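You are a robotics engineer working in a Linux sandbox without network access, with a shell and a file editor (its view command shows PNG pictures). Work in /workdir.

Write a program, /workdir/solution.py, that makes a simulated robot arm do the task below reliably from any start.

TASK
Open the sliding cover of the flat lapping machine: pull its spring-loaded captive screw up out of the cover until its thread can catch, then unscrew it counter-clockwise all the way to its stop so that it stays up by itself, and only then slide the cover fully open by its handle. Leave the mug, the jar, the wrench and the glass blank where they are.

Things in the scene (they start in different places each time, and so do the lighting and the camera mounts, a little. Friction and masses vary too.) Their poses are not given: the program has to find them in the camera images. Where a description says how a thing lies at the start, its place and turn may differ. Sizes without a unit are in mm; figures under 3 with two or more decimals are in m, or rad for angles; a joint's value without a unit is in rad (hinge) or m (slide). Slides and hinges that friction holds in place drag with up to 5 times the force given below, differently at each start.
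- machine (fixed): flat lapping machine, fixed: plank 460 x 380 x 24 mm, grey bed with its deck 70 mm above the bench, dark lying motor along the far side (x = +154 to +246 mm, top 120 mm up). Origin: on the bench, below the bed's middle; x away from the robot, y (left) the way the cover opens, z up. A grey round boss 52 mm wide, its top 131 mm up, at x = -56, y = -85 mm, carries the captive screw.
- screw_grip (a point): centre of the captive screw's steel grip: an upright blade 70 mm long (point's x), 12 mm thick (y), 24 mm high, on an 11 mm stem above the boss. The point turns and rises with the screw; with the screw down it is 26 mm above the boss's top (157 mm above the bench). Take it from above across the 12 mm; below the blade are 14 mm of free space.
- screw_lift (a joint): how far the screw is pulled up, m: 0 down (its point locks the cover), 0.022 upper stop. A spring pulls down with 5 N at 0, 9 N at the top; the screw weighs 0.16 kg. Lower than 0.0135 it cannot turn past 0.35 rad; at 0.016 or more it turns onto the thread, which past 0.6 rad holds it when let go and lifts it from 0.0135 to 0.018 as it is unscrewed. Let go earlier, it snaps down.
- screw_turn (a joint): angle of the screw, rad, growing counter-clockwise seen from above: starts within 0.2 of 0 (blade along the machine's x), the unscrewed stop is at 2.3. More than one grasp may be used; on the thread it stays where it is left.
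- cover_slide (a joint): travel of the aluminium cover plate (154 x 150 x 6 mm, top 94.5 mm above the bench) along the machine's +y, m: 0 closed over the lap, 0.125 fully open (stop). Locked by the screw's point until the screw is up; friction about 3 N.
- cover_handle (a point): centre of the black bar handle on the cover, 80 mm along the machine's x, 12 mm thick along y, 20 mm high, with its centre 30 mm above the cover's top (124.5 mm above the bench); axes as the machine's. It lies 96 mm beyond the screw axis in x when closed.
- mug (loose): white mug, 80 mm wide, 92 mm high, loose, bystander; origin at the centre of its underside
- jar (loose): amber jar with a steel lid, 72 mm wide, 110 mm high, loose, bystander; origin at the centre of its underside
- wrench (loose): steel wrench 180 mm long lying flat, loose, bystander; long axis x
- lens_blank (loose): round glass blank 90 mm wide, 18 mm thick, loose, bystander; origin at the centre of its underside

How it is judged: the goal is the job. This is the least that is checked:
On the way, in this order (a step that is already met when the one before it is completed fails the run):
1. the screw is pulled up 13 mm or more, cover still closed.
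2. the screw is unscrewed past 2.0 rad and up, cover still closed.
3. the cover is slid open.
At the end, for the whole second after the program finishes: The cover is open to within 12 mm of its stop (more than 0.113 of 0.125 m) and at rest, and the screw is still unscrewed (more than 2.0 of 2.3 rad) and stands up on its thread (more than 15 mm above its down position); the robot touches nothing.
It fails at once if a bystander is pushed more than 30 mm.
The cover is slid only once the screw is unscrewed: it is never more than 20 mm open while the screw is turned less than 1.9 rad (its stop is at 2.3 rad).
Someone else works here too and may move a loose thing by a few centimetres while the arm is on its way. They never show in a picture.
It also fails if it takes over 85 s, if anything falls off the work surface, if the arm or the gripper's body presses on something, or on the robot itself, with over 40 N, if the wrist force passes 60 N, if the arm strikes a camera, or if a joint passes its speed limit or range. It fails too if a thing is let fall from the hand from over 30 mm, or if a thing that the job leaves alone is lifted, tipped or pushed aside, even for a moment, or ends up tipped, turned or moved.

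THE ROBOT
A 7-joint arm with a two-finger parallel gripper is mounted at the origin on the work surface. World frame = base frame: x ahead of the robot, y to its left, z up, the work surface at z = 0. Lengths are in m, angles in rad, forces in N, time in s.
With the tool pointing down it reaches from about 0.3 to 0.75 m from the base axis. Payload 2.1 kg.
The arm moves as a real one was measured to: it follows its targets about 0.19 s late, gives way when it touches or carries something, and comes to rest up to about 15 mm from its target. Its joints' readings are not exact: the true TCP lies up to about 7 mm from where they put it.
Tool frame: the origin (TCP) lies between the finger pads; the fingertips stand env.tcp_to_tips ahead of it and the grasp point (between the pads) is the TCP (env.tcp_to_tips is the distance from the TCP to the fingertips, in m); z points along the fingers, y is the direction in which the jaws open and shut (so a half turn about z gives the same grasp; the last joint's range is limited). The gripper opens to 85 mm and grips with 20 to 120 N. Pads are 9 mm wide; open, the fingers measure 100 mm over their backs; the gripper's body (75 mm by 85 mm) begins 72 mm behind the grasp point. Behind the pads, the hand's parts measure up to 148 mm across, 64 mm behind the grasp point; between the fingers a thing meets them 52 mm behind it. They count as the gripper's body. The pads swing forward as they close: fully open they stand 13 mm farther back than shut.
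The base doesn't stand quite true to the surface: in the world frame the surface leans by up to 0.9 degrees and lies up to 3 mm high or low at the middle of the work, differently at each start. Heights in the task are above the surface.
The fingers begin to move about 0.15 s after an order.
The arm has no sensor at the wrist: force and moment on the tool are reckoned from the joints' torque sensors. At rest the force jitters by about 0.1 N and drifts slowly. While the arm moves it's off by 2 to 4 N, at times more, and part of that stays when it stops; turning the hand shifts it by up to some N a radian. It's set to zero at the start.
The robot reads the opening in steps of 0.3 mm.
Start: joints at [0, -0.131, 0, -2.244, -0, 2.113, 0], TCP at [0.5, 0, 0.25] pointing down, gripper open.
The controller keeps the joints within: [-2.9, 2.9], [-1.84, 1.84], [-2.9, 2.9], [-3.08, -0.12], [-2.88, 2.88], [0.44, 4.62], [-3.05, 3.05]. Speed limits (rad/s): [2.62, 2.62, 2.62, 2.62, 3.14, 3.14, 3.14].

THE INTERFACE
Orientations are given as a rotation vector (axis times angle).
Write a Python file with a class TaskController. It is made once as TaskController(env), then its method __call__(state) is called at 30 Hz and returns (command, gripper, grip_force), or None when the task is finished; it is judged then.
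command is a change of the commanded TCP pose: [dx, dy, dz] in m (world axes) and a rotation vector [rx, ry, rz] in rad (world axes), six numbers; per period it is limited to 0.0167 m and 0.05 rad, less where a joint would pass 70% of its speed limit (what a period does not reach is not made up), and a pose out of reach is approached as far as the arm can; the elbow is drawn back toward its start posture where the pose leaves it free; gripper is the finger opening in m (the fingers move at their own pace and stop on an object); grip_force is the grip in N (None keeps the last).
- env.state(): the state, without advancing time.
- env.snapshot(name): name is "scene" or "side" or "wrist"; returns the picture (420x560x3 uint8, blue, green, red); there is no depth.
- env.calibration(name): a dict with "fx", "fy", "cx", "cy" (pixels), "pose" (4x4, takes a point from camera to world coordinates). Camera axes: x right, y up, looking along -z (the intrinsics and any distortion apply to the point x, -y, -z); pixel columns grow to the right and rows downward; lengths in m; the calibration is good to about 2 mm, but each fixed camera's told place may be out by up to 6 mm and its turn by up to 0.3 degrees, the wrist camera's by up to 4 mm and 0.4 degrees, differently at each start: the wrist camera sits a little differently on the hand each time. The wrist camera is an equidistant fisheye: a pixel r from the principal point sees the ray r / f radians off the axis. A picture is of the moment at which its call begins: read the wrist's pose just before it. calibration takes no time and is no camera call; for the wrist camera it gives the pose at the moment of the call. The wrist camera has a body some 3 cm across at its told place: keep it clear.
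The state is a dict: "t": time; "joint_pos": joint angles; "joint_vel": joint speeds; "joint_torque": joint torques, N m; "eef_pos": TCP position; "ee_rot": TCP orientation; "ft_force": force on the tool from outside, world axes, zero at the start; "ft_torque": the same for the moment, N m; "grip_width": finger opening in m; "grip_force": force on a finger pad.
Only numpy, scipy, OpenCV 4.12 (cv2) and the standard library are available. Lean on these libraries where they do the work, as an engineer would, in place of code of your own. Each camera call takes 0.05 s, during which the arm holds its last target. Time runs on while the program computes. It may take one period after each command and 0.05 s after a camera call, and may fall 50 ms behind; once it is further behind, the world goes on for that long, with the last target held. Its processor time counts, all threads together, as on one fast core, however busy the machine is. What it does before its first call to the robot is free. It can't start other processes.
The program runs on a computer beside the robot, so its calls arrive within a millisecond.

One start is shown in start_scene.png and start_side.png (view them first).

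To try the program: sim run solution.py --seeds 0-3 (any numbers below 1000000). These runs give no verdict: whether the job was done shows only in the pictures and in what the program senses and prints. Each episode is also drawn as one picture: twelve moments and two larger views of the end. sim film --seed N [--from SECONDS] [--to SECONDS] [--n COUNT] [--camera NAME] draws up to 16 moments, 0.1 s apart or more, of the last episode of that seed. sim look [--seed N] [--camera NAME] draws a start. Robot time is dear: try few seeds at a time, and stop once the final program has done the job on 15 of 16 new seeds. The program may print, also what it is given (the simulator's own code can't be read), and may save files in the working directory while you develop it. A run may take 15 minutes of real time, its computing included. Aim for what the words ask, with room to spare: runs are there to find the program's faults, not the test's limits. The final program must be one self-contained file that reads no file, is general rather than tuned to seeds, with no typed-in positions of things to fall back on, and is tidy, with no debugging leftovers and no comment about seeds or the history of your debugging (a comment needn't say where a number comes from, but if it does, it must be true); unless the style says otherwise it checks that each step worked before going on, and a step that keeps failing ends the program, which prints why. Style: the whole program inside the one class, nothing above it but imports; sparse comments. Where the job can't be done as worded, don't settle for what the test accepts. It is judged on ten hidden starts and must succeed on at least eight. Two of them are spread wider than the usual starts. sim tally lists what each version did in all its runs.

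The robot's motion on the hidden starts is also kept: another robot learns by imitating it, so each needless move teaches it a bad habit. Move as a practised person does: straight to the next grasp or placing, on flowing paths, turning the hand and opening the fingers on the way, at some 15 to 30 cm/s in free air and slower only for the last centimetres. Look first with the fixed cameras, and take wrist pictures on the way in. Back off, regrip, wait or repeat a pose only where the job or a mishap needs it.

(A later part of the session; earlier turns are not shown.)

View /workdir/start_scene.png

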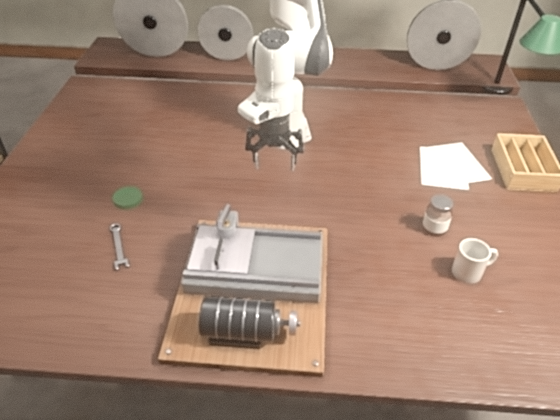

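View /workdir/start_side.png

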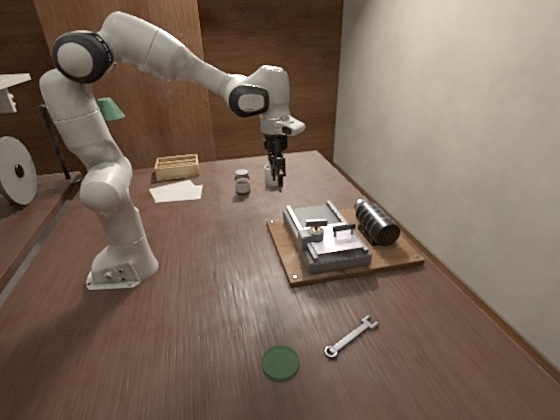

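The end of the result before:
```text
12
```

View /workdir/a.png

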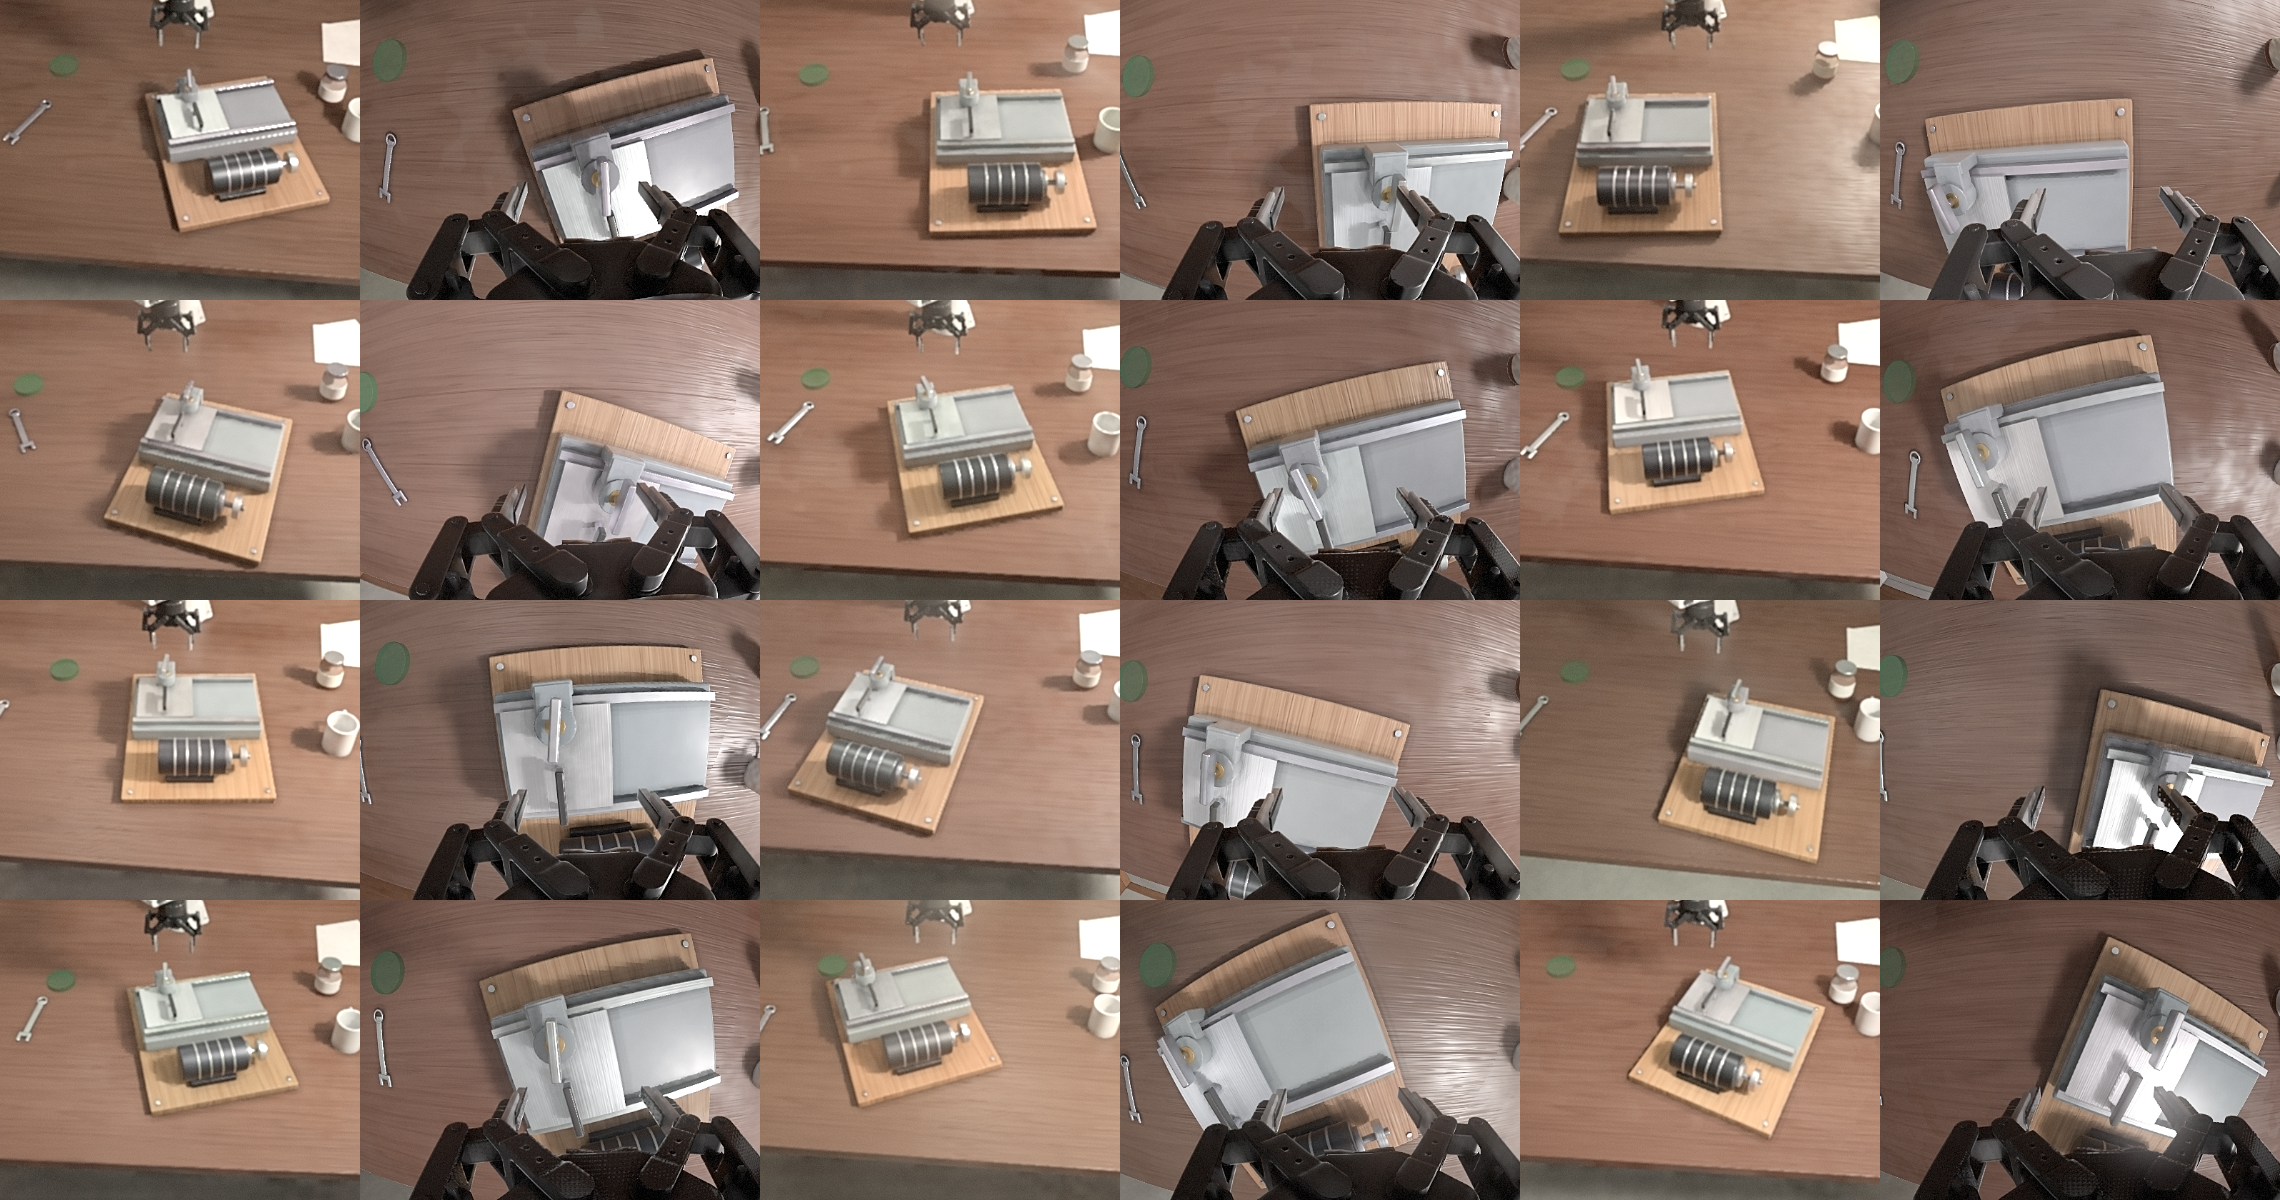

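```bash
cd /workdir; cat > dev.py <<'E'
import pickle,cv2,numpy as np,time
from scipy.spatial.transform import Rotation as Rot
def load(k): return pickle.load(open(f'data/p{k}.pkl','rb'))
def project(cal,P,fish):
    T=cal['pose']; q=(P-T[:3,3])@T[:3,:3]*[1,-1,-1]
    if fish:
        r=np.hypot(q[...,0],q[...,1])+1e-12; s=np.arctan2(r,q[...,2])/r
    else: s=1/q[...,2]
    return np.stack([cal['cx']+cal['fx']*q[...,0]*s,cal['cy']+cal['fy']*q[...,1]*s],-1)
def rect(img,cal,P,fish,interp=cv2.INTER_LINEAR):
    uv=project(cal,P,fish).astype(np.float32)
    return cv2.remap(img,uv,None,interp,borderMode=cv2.BORDER_REPLICATE)
def coarse(img,cal):
    step=.005
    X,Y=np.meshgrid(np.arange(.1,1.1,step),np.arange(-.6,.6,step),indexing='ij')
    f=cv2.GaussianBlur(img,(0,0),1).astype(np.float32)+1
    b,g,r=cv2.split(f); v=f.mean(2); med=np.median(v)
    sat=(r-b)/(r+b)
    grey=np.clip(1-np.abs(sat)/np.median(sat),0,1)*np.clip(v/med*2-1,0,1)
    dark=np.clip(2*(1-v/med),0,1)
    yel=(g-b)/(g+b); wood=np.clip((yel-np.median(yel))/.08,0,1)
    maps=[rect(m,cal,np.dstack([X,Y,X*0+z]),False) for m,z in((grey,.075),(dark,.09),(wood,.024))]
    u,w=np.meshgrid(*[np.arange(-76,77)*step]*2,indexing='ij')
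    best=(-9,)
    for yaw in np.radians(np.arange(-90,91,3)):
        x=u*np.cos(yaw)+w*np.sin(yaw); y=-u*np.sin(yaw)+w*np.cos(yaw)
        box=lambda x0,x1,y0,y1,m=0:((x>x0-m)&(x<x1+m)&(y>y0-m)&(y<y1+m)).astype(np.float32)
        sc=0
        for mp,bx in zip(maps,((-.11,.13,-.17,.17),(.154,.27,-.09,.08),(-.17,.29,-.19,.19))):
            a=box(*bx); o=box(*bx,.03)-a
            sc=sc+cv2.filter2D(mp,-1,a/a.sum()-o/o.sum())
        i=np.unravel_index(sc.argmax(),sc.shape)
        if sc[i]>best[0]: best=(sc[i],X[i],Y[i],yaw)
    return best
def toworld(p,P):
    return P@Rot.from_rotvec([0,0,p[3]]).as_matrix().T+p[:3]
if __name__=='__main__':
    out=[];C=[]
    for k in range(16):
        d=load(k); t=time.time(); b=coarse(*d['scene']); print(k,np.round(b,3),time.time()-t); C.append(b)
        X,Y=np.meshgrid(np.arange(-.25,.35,.0015),np.arange(-.25,.25,.0015),indexing='ij')
        im=rect(*d['scene'],toworld(np.array([b[1],b[2],0,b[3]]),np.dstack([X,Y,X*0+.024])),False)
        c=lambda x,y:(int((y+.25)/.0015),int((x+.25)/.0015))
        cv2.rectangle(im,c(-.17,-.19),c(.29,.19),(0,255,0))
        out.append(im)
    np.save('coarse.npy',C)
    cv2.imwrite('a.png',np.vstack([np.hstack(out[i:i+4]) for i in range(0,16,4)]))
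E
python3 dev.py
```

View /workdir/a.png

```text
0 [ 0.814  0.61   0.055 -0.524] 0.5339128971099854
1 [ 0.779  0.63   0.06  -0.052] 0.533327579498291
2 [ 0.921  0.6    0.055 -0.209] 0.5275404453277588
3 [0.892 0.595 0.07  0.209] 0.5261373519897461
4 [0.719 0.57  0.125 0.262] 0.5339422225952148
5 [0.933 0.62  0.165 0.052] 0.5698111057281494
6 [ 0.845  0.655 -0.105  0.052] 0.5575616359710693
7 [ 0.945  0.66   0.125 -0.262] 0.5666849613189697
8 [1.019 0.6   0.065 0.262] 0.5675106048583984
9 [ 0.893  0.555 -0.045  0.209] 0.5621337890625
10 [1.045 0.53  0.065 0.052] 0.5619099140167236
11 [ 0.867  0.625 -0.075 -0.209] 0.5332345962524414
12 [ 0.943  0.64   0.175 -0.209] 0.5337860584259033
13 [0.882 0.54  0.07  0.262] 0.529965877532959
14 [ 0.724  0.535 -0.085  0.367] 0.519989013671875
15 [ 1.036  0.575  0.145 -0.419] 0.5209813117980957
```

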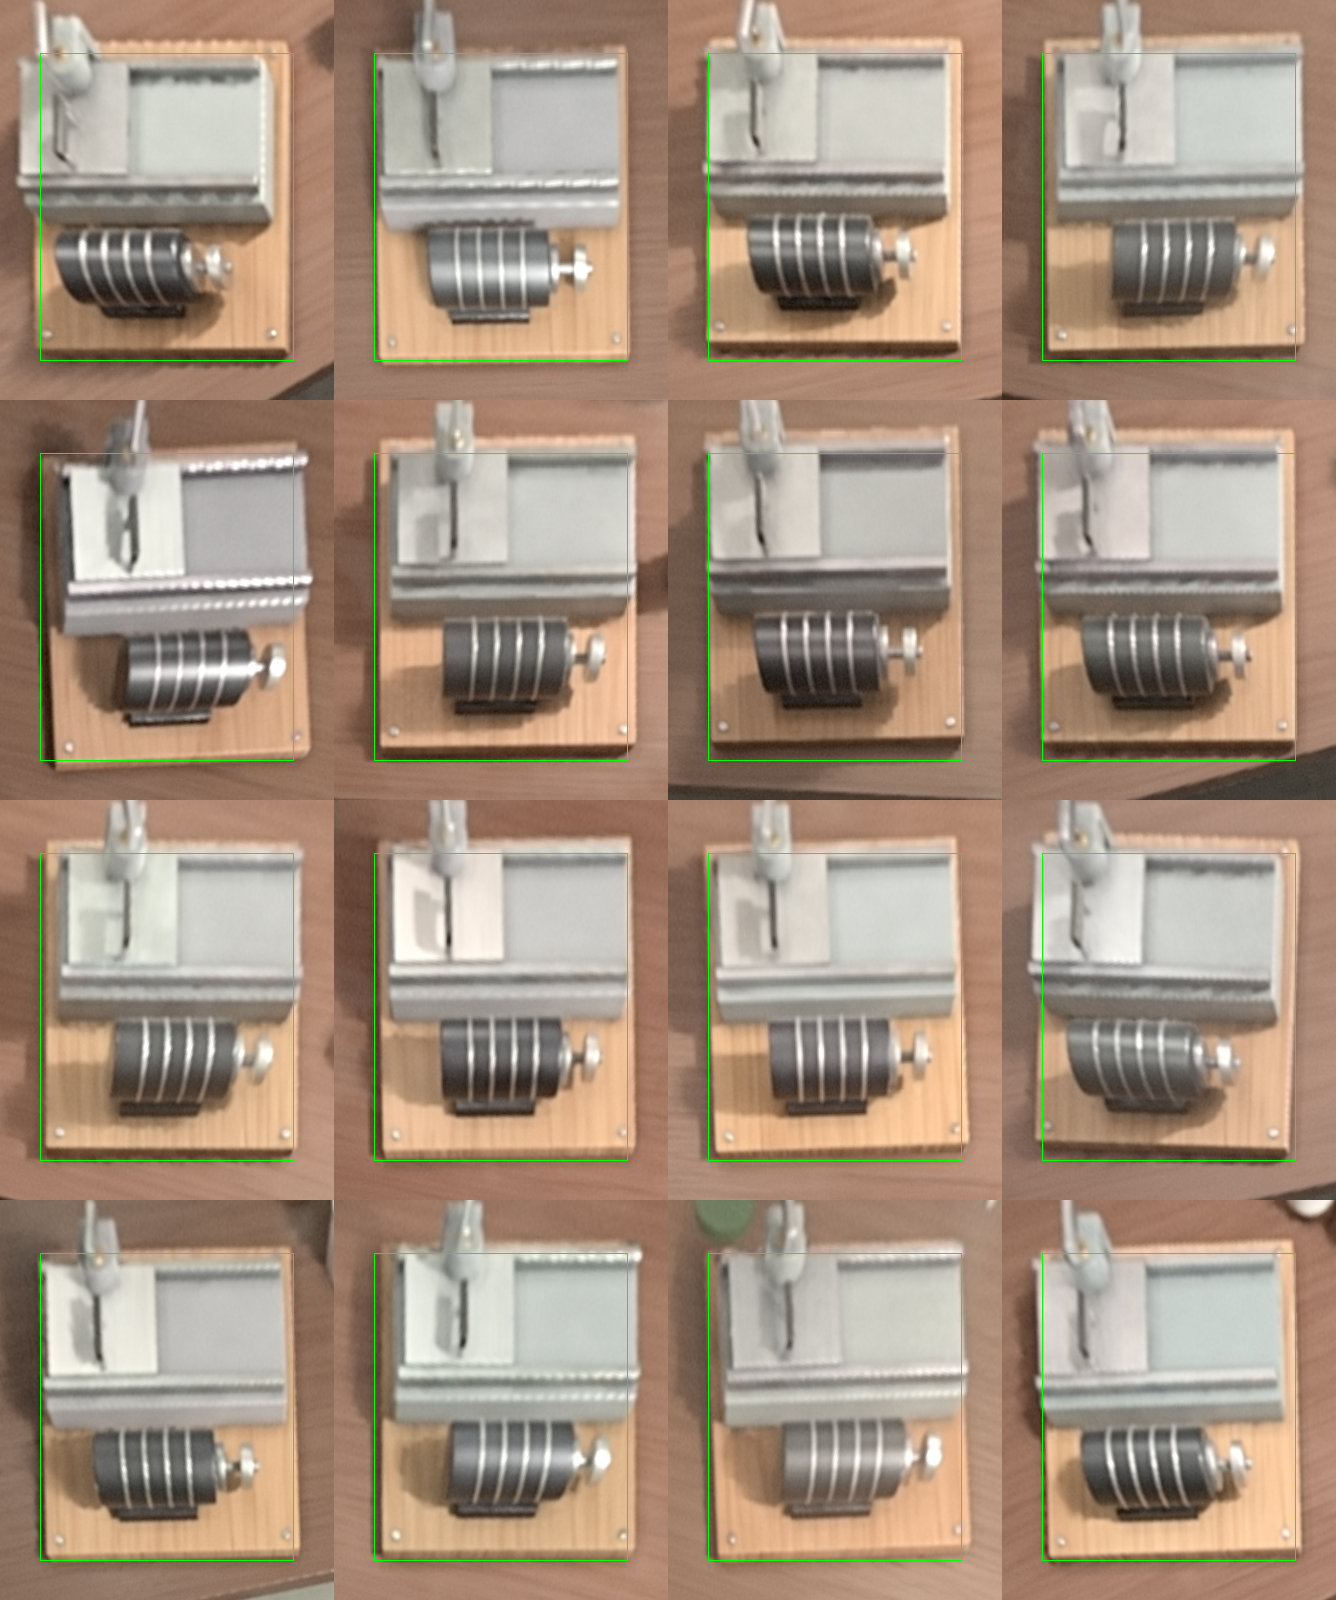

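```bash
cd /workdir; cat > dev2.py <<'E'
from dev import *
from scipy.optimize import minimize
from scipy.ndimage import map_coordinates
C=np.load('coarse.npy')
def plankfit(d,p0,cx=.06):
    t=np.linspace(.05,.95,30)[:,None]
    co=np.array([[cx-.23,-.19,.024],[cx+.23,-.19,.024],[cx+.23,.19,.024],[cx-.23,.19,.024]])
    P=np.vstack([co[i]+t*(co[(i+1)%4]-co[i]) for i in range(4)])
    N=np.repeat([[0,1,0],[-1,0,0],[0,-1,0],[1,0,0]],30,0)
    p=p0.copy()
    for sg,dl in((3,.012),(1.5,.005),(.7,.002)):
        G={n:cv2.GaussianBlur(np.log(d[n][0][...,1]+10.),(0,0),sg) for n in('scene','wrist')}
        def f(q):
            s=0
            for n in G:
                a,b=[project(d[n][1],toworld(q,P+e*N*dl),n=='wrist') for e in(1,-1)]
                v=map_coordinates(G[n],a.T[::-1],order=1)-map_coordinates(G[n],b.T[::-1],order=1)
                s+=np.clip(v,-.1,.25).sum()
            return -s
        p=minimize(f,p,method='Nelder-Mead',options=dict(initial_simplex=np.vstack([p,p+np.diag([1,1,.3,4])*dl]))).x
    return p
if __name__=='__main__':
  out=[]
  for k in (10,13,2):
    d=load(k); p=plankfit(d,np.array([C[k,1]-.012,C[k,2],0,C[k,3]])); print(p)
    row=[]
    for z in (.024,.0945,.169):
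        s=.0005
        X,Y=np.meshgrid(np.arange(-.19,.14,s),np.arange(-.2,.2,s),indexing='ij')
        im=rect(*d['wrist'],toworld(p,np.dstack([X,Y,X*0+z])),True,cv2.INTER_CUBIC)
        for x in np.arange(-.15,.14,.05):
            for y in np.arange(-.15,.2,.05): cv2.drawMarker(im,(int(round((y+.2)/s)),int(round((x+.19)/s))),(0,0,255) if abs(x)+abs(y)<.001 else (0,200,0),cv2.MARKER_CROSS,9)
        row.append(im)
    out.append(np.hstack(row))
  cv2.imwrite('a.png',np.vstack(out))
E
python3 dev2.py
```

View /workdir/a.png

```text
[0.52094992 0.06728846 0.00741133 0.0788897 ]
[0.52230411 0.07678101 0.00055821 0.26839761]
[ 0.58638282  0.05949742  0.01648034 -0.21010114]
```

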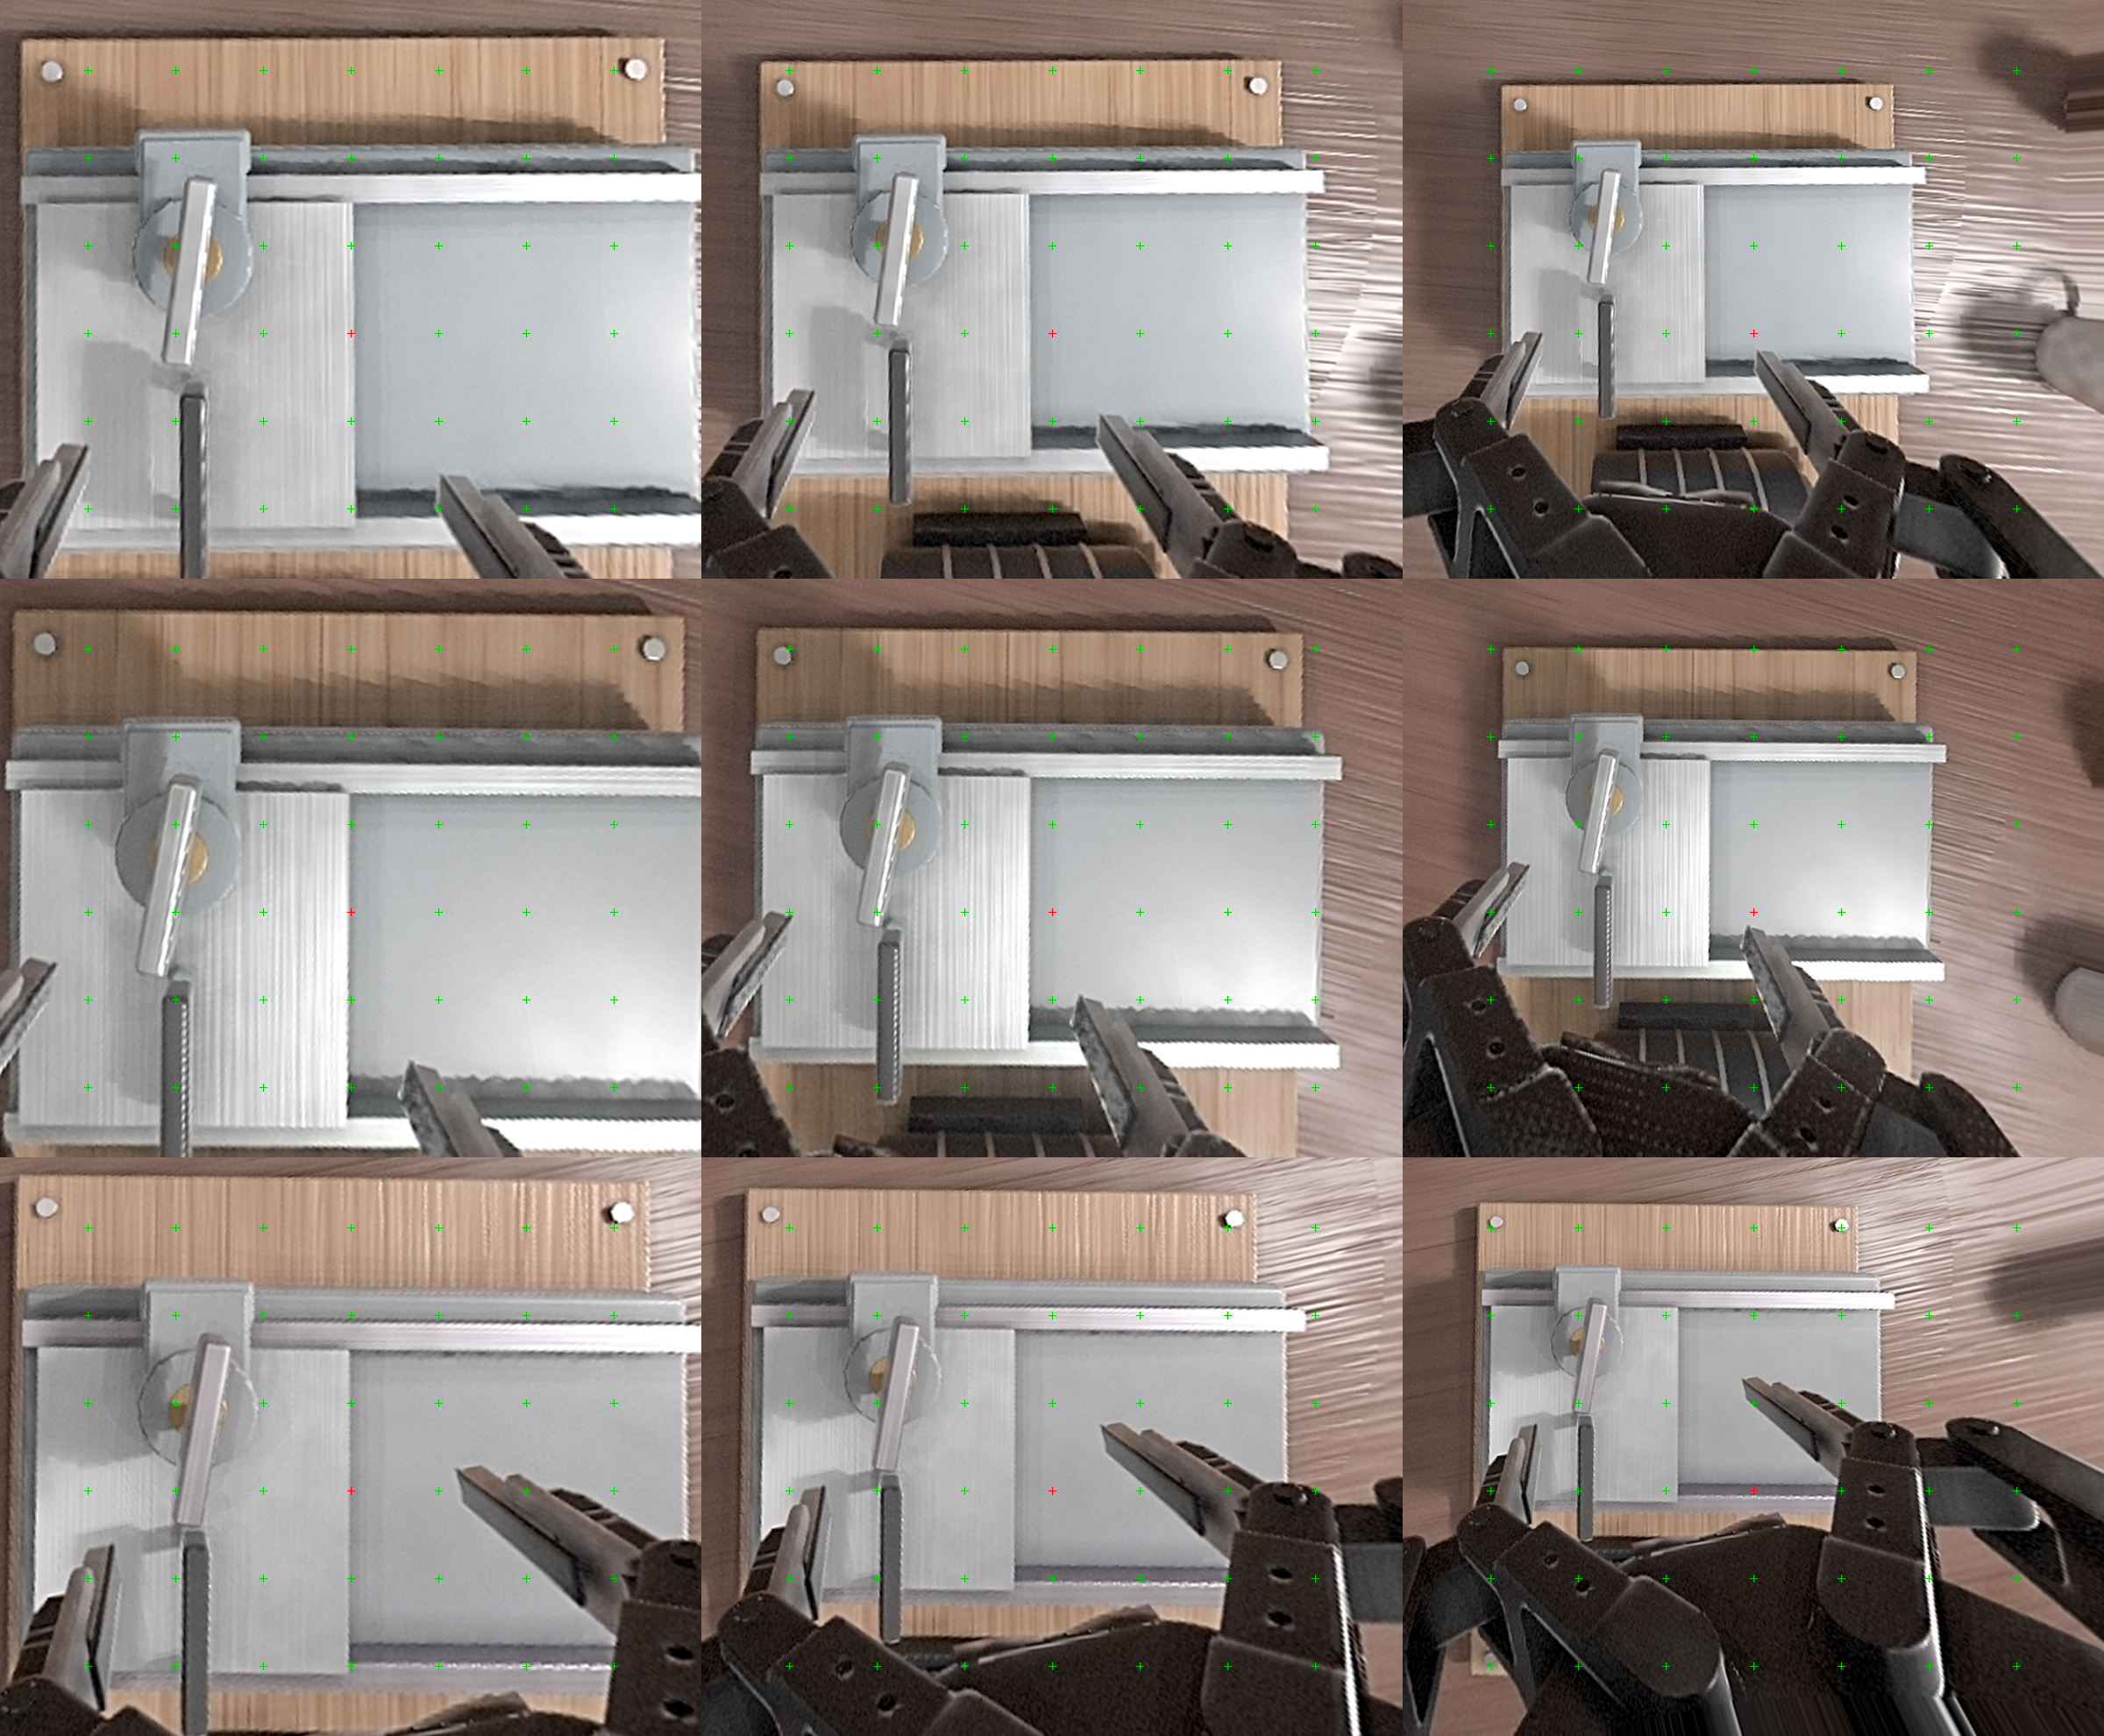

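```bash
cd /workdir; cat > fit.py <<'E'
from dev import *
from scipy.ndimage import gaussian_filter1d
DIM=dict(pc=65.,bx=105.,by=165.,r0=73.,r1=87.,ry=165.,rz=88.,cx=77.,cy0=-160.,cy1=-10.,hy=-85.,kx=-105.,ky=22.,kz=128.,bush=12.,py=0.,bz=68.)
AXIS=np.array([-.056,-.085,0])
def boxes(D):
    return np.array([
     [D['pc']-230,D['py']-190,0,D['pc']+230,D['py']+190,24],
     [-D['bx'],-D['by'],24,D['bx'],D['by'],D['bz']],
     [-D['r1'],-D['ry'],70,-D['r0'],D['ry'],D['rz']],
     [D['r0'],-D['ry'],70,D['r1'],D['ry'],D['rz']],
     [-D['cx'],D['cy0'],88.5,D['cx'],D['cy1'],94.5],
     [0,D['hy']-6,114.5,80,D['hy']+6,134.5],
     [-35,-6,145,35,6,169],
     [D['kx'],-85-D['ky'],100,-40,-85+D['ky'],D['kz']],
     [154,-90,24,246,80,115]]).reshape(-1,2,3)/1000
PART=np.array([0,0,0,0,1,1,2,0,0])
def model(D,counts=None):
    S=[];part=[];cn=[];src=[]
    for bi,(lo,hi) in enumerate(boxes(D)[:8]):
        for z in ((hi[2],lo[2]) if bi in(0,1,5,6) else (hi[2],)):
            c=np.array([[lo[0],lo[1],z],[hi[0],lo[1],z],[hi[0],hi[1],z],[lo[0],hi[1],z]])
            for e,(a,b) in enumerate(zip(c,np.roll(c,-1,0))):
                if bi==7 and e==1: continue
                n=int(np.ceil(np.linalg.norm(b-a)/(.018 if bi in(5,6) else .035))) if counts is None else counts[len(cn)]
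                cn.append(n); q=np.linspace(a,b,n+1)
                S+=list(zip(q,q[1:])); part+=[PART[bi]]*n; src+=[(bi,e,z==hi[2])]*n
    for r,n in((.026,14),(D['bush']/1000,10)):
        a=np.linspace(0,2*np.pi,n+1); q=AXIS+np.c_[np.cos(a),np.sin(a),a*0]*r*(1+(np.pi/n)**2/3)+[0,0,.131]
        S+=list(zip(q,q[1:])); part+=[0]*n; src+=[(9,n,True)]*n
    return np.array(S),np.array(part),cn,src
def frames(p):
    R=(Rot.from_rotvec([p[3],p[4],0])*Rot.from_rotvec([0,0,p[5]])).as_matrix()
    o=p[:3]
    return np.array([R,R,R@Rot.from_rotvec([0,0,p[6]]).as_matrix()]),np.array([o,o+R[:,1]*p[8],o+R@(AXIS+[0,0,p[7]])])
def place(p,S,part):
    R,o=frames(p); return np.einsum('nij,nkj->nki',R[part],S)+o[part][:,None]
def blocked(P,eye,R,o,lo,hi):
    a=(P-o)@R; d=(eye-o)@R-a
    t0=(lo-a)/d; t1=(hi-a)/d
    return np.maximum(np.minimum(t0,t1).max(-1),0)<np.minimum(np.maximum(t0,t1).min(-1),1)
def visible(p,W,cal,D,hand=None):
    R,o=frames(p); eye=cal['pose'][:3,3]; P=W[:,:1]+(W[:,1:]-W[:,:1])*np.array([.2,.5,.8])[:,None]
    h=np.zeros(P.shape[:2],bool)
    for (lo,hi),k in zip(boxes(D),PART): h|=blocked(P,eye,R[k],o[k],lo+3e-4,hi-3e-4)
    if hand is not None:
        Rh=Rot.from_rotvec(hand['ee_rot']).as_matrix(); w=hand['grip_width']/2
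        for lo,hi in(([-.011,w-.004,-.05],[.011,w+.016,.02]),([-.011,-w-.016,-.05],[.011,-w+.004,.02]),([-.022,-.09,-.15],[.022,.09,-.035])):
            h|=blocked(P,eye,Rh,hand['eef_pos'],np.array(lo),np.array(hi))
    return ~h.any(1)
STEP=np.array([1,1,1,1,1,1,1,1,1])*1e-4
def measure(p,view,D,reach,M):
    img,cal,hand=view; fish=hand is not None
    S,part=M[:2]
    W=place(p,S,part); uv=project(cal,W,fish)
    d=uv[:,1]-uv[:,0]; L=np.linalg.norm(d,axis=1)
    ok=visible(p,W,cal,D,hand)&(L>2.5)&((uv>6)&(uv<[553,413])).all((1,2))
    S,part,uv,d,L=S[ok],part[ok],uv[ok],d[ok],L[ok]
    n=np.c_[-d[:,1],d[:,0]]/L[:,None]
    J=np.stack([((project(cal,place(p+e,S,part),fish)-uv).mean(1)*n).sum(1)/1e-4 for e in np.eye(9)*1e-4],1)
    off=np.arange(-reach,reach+.1,.5)
    g=uv[:,None,None,0]+d[:,None,None]*np.linspace(.1,.9,8)[:,None,None]+n[:,None,None]*off[:,None]
    v=cv2.remap(img,g.reshape(-1,len(off),2).astype(np.float32),None,cv2.INTER_LINEAR,borderMode=cv2.BORDER_REPLICATE).reshape(len(n),8,len(off),3).mean(1)
    G=gaussian_filter1d(np.log(v+25.),1.6,axis=1,order=1)*2
    lum=G.mean(2); E=np.sqrt(lum**2+9*((G-lum[...,None])**2).mean(2))
    return J,E,off,ok,n,uv
def peaks(E):
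    k=np.zeros_like(E); m=(E[:,1:-1]>E[:,:-2])&(E[:,1:-1]>=E[:,2:])
    k[:,1:-1]=m*E[:,1:-1]**2/(E[:,1:-1]**2+.04**2)
    sub=np.zeros_like(E); sub[:,1:-1]=m*.25*(E[:,2:]-E[:,:-2])/(2*E[:,1:-1]-E[:,2:]-E[:,:-2]+1e-9)
    return k,sub
def fit(p,views,sig,D=DIM,sched=((7,5,4,3),(3,2,1.5,1,1,.8,.8)),M=None,full=False):
    M=M or model(D); p0=p.copy(); sig=np.maximum(sig,1e-7)
    for sc in sched:
        ms=[measure(p,v,D,int(sc[0]*3)+2,M) for v in views]
        J=np.vstack([m[0] for m in ms]); K,sub=peaks(np.vstack([m[1] for m in ms])); off=ms[0][2]+sub
        dl=np.zeros(9)
        for s in np.repeat(sc,3):
            w=K*np.exp(-.5*((off-(J@dl)[:,None])/s)**2); tot=w.sum(1)+1e-9
            tgt=(w*off).sum(1)/tot; c=tot/(tot+.3)/s**2
            dl=np.linalg.solve(J.T*c@J+np.diag(sig**-2),J.T@(c*tgt)+(p0-p)/sig**2)
        p=p+dl
    if full: return p,ms,J,tgt-J@dl,c
    return p,w.max(1).mean()
def draw(p,view,D=DIM,z=3):
    img,cal,hand=view; S,part=model(D)[:2]; W=place(p,S,part); ok=visible(p,W,cal,D,hand)
    uv=project(cal,W,hand is not None); im=cv2.resize(img,None,fx=z,fy=z,interpolation=cv2.INTER_CUBIC)
    for (a,b),k in zip((uv[ok]+.5)*z-.5,part[ok]):
        a,b=a+(b-a)*.2,a+(b-a)*.8
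        cv2.line(im,tuple(np.int32(a*16)),tuple(np.int32(b*16)),[(0,255,0),(255,0,0),(0,0,255)][k],1,cv2.LINE_AA,4)
    return im
def views(d): return [(*d['scene'],None),(*d['side'],None),(*d['wrist'],d['state'])]
if __name__=='__main__':
    C=np.load('coarse.npy'); P=[]
    for k in range(16):
        V=views(load(k)); p=np.zeros(9); p[[0,1,5]]=C[k,1]-.018,C[k,2]+.004,C[k,3]
        p1,q1=fit(p,V[:2],np.array([.02,.02,.004,.005,.005,.08,0,0,0]),sched=((4,3,2),(2,1.5,1,1)))
        t=time.time()
        p2,q2=fit(p1,V[2:],np.array([.007,.007,.006,.01,.01,.02,.15,0,0]))
        print(k,np.round(p1[[0,1,2,5]],3),round(q1,2),np.round((p2-p1)[:7]*1000,1),round(q2,2),round(time.time()-t,3)); P.append((p1,p2))
    np.save('P.npy',P)
    cv2.imwrite('a.png',np.vstack([np.hstack([draw(P[k][1],views(load(k))[2])[150:1050,350:1500] for k in ks]) for ks in((10,2),(0,3))]))
E
python3 fit.py
```

View /workdir/a.png

```text
0 [ 0.588  0.055 -0.001 -0.52 ] 0.56 [  2.3  -8.9   3.1  23.3  13.4 -21.1  61.9] 0.48 0.011
1 [ 0.613  0.061 -0.007 -0.05 ] 0.56 [ 2.  -8.4 10.6 -7.3  7.4  8.6 -0. ] 0.54 0.017
2 [ 0.571  0.06  -0.004 -0.215] 0.61 [ -1.   -5.3   5.5  -7.7   5.7  -0.4 -94.6] 0.48 0.013
3 [0.576 0.071 0.004 0.221] 0.57 [10.2 -7.1  6.  -4.3 -8.3  4.7 85. ] 0.6 0.01
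4 [0.563 0.132 0.004 0.308] 0.53 [ -3.6   0.9   5.1   4.7  -5.3 -12.6 -39.5] 0.65 0.011
5 [0.598 0.173 0.003 0.055] 0.61 [  7.2  -9.1   6.5  -0.2 -16.8   0.7  -0. ] 0.54 0.01
6 [ 0.62  -0.108  0.003  0.07 ] 0.56 [-4.7 -3.2  8.9 -3.7  6.2 -5.2 37.8] 0.47 0.009
7 [ 0.628  0.131  0.002 -0.254] 0.55 [  6.7  -5.1  -2.5 -16.5   1.9  -8.    8.4] 0.59 0.009
8 [ 0.57   0.068 -0.008  0.256] 0.57 [-1.  -5.3 17.   2.  -2.6 -3.2 96.5] 0.66 0.011
9 [ 0.529 -0.043 -0.002  0.227] 0.54 [  2.   -8.2   4.3 -22.1  15.7  -2.6  44. ] 0.57 0.011
10 [0.511 0.063 0.005 0.09 ] 0.56 [   4.8    3.    -5.8   -1.2    8.    -3.1 -142.1] 0.56 0.01
11 [ 0.596 -0.071 -0.001 -0.246] 0.52 [ -0.7 -14.1   6.1  -2.    9.    2.4 -22.8] 0.51 0.01
12 [ 0.62   0.179 -0.008 -0.184] 0.48 [  1.3 -10.   15.2 -10.7  -4.6  -3.3  -0.9] 0.69 0.01
13 [0.52  0.076 0.001 0.262] 0.58 [  -2.    -3.3    6.1    7.5   13.4    0.3 -110.4] 0.49 0.011
14 [ 0.513 -0.092 -0.004  0.41 ] 0.57 [  5.6  -9.1   6.  -16.3   9.9  -4.1  30.9] 0.56 0.011
15 [ 0.557  0.152 -0.004 -0.392] 0.58 [  4.9 -13.1   9.    3.5  -1.   -2.3 -12.9] 0.58 0.011
```

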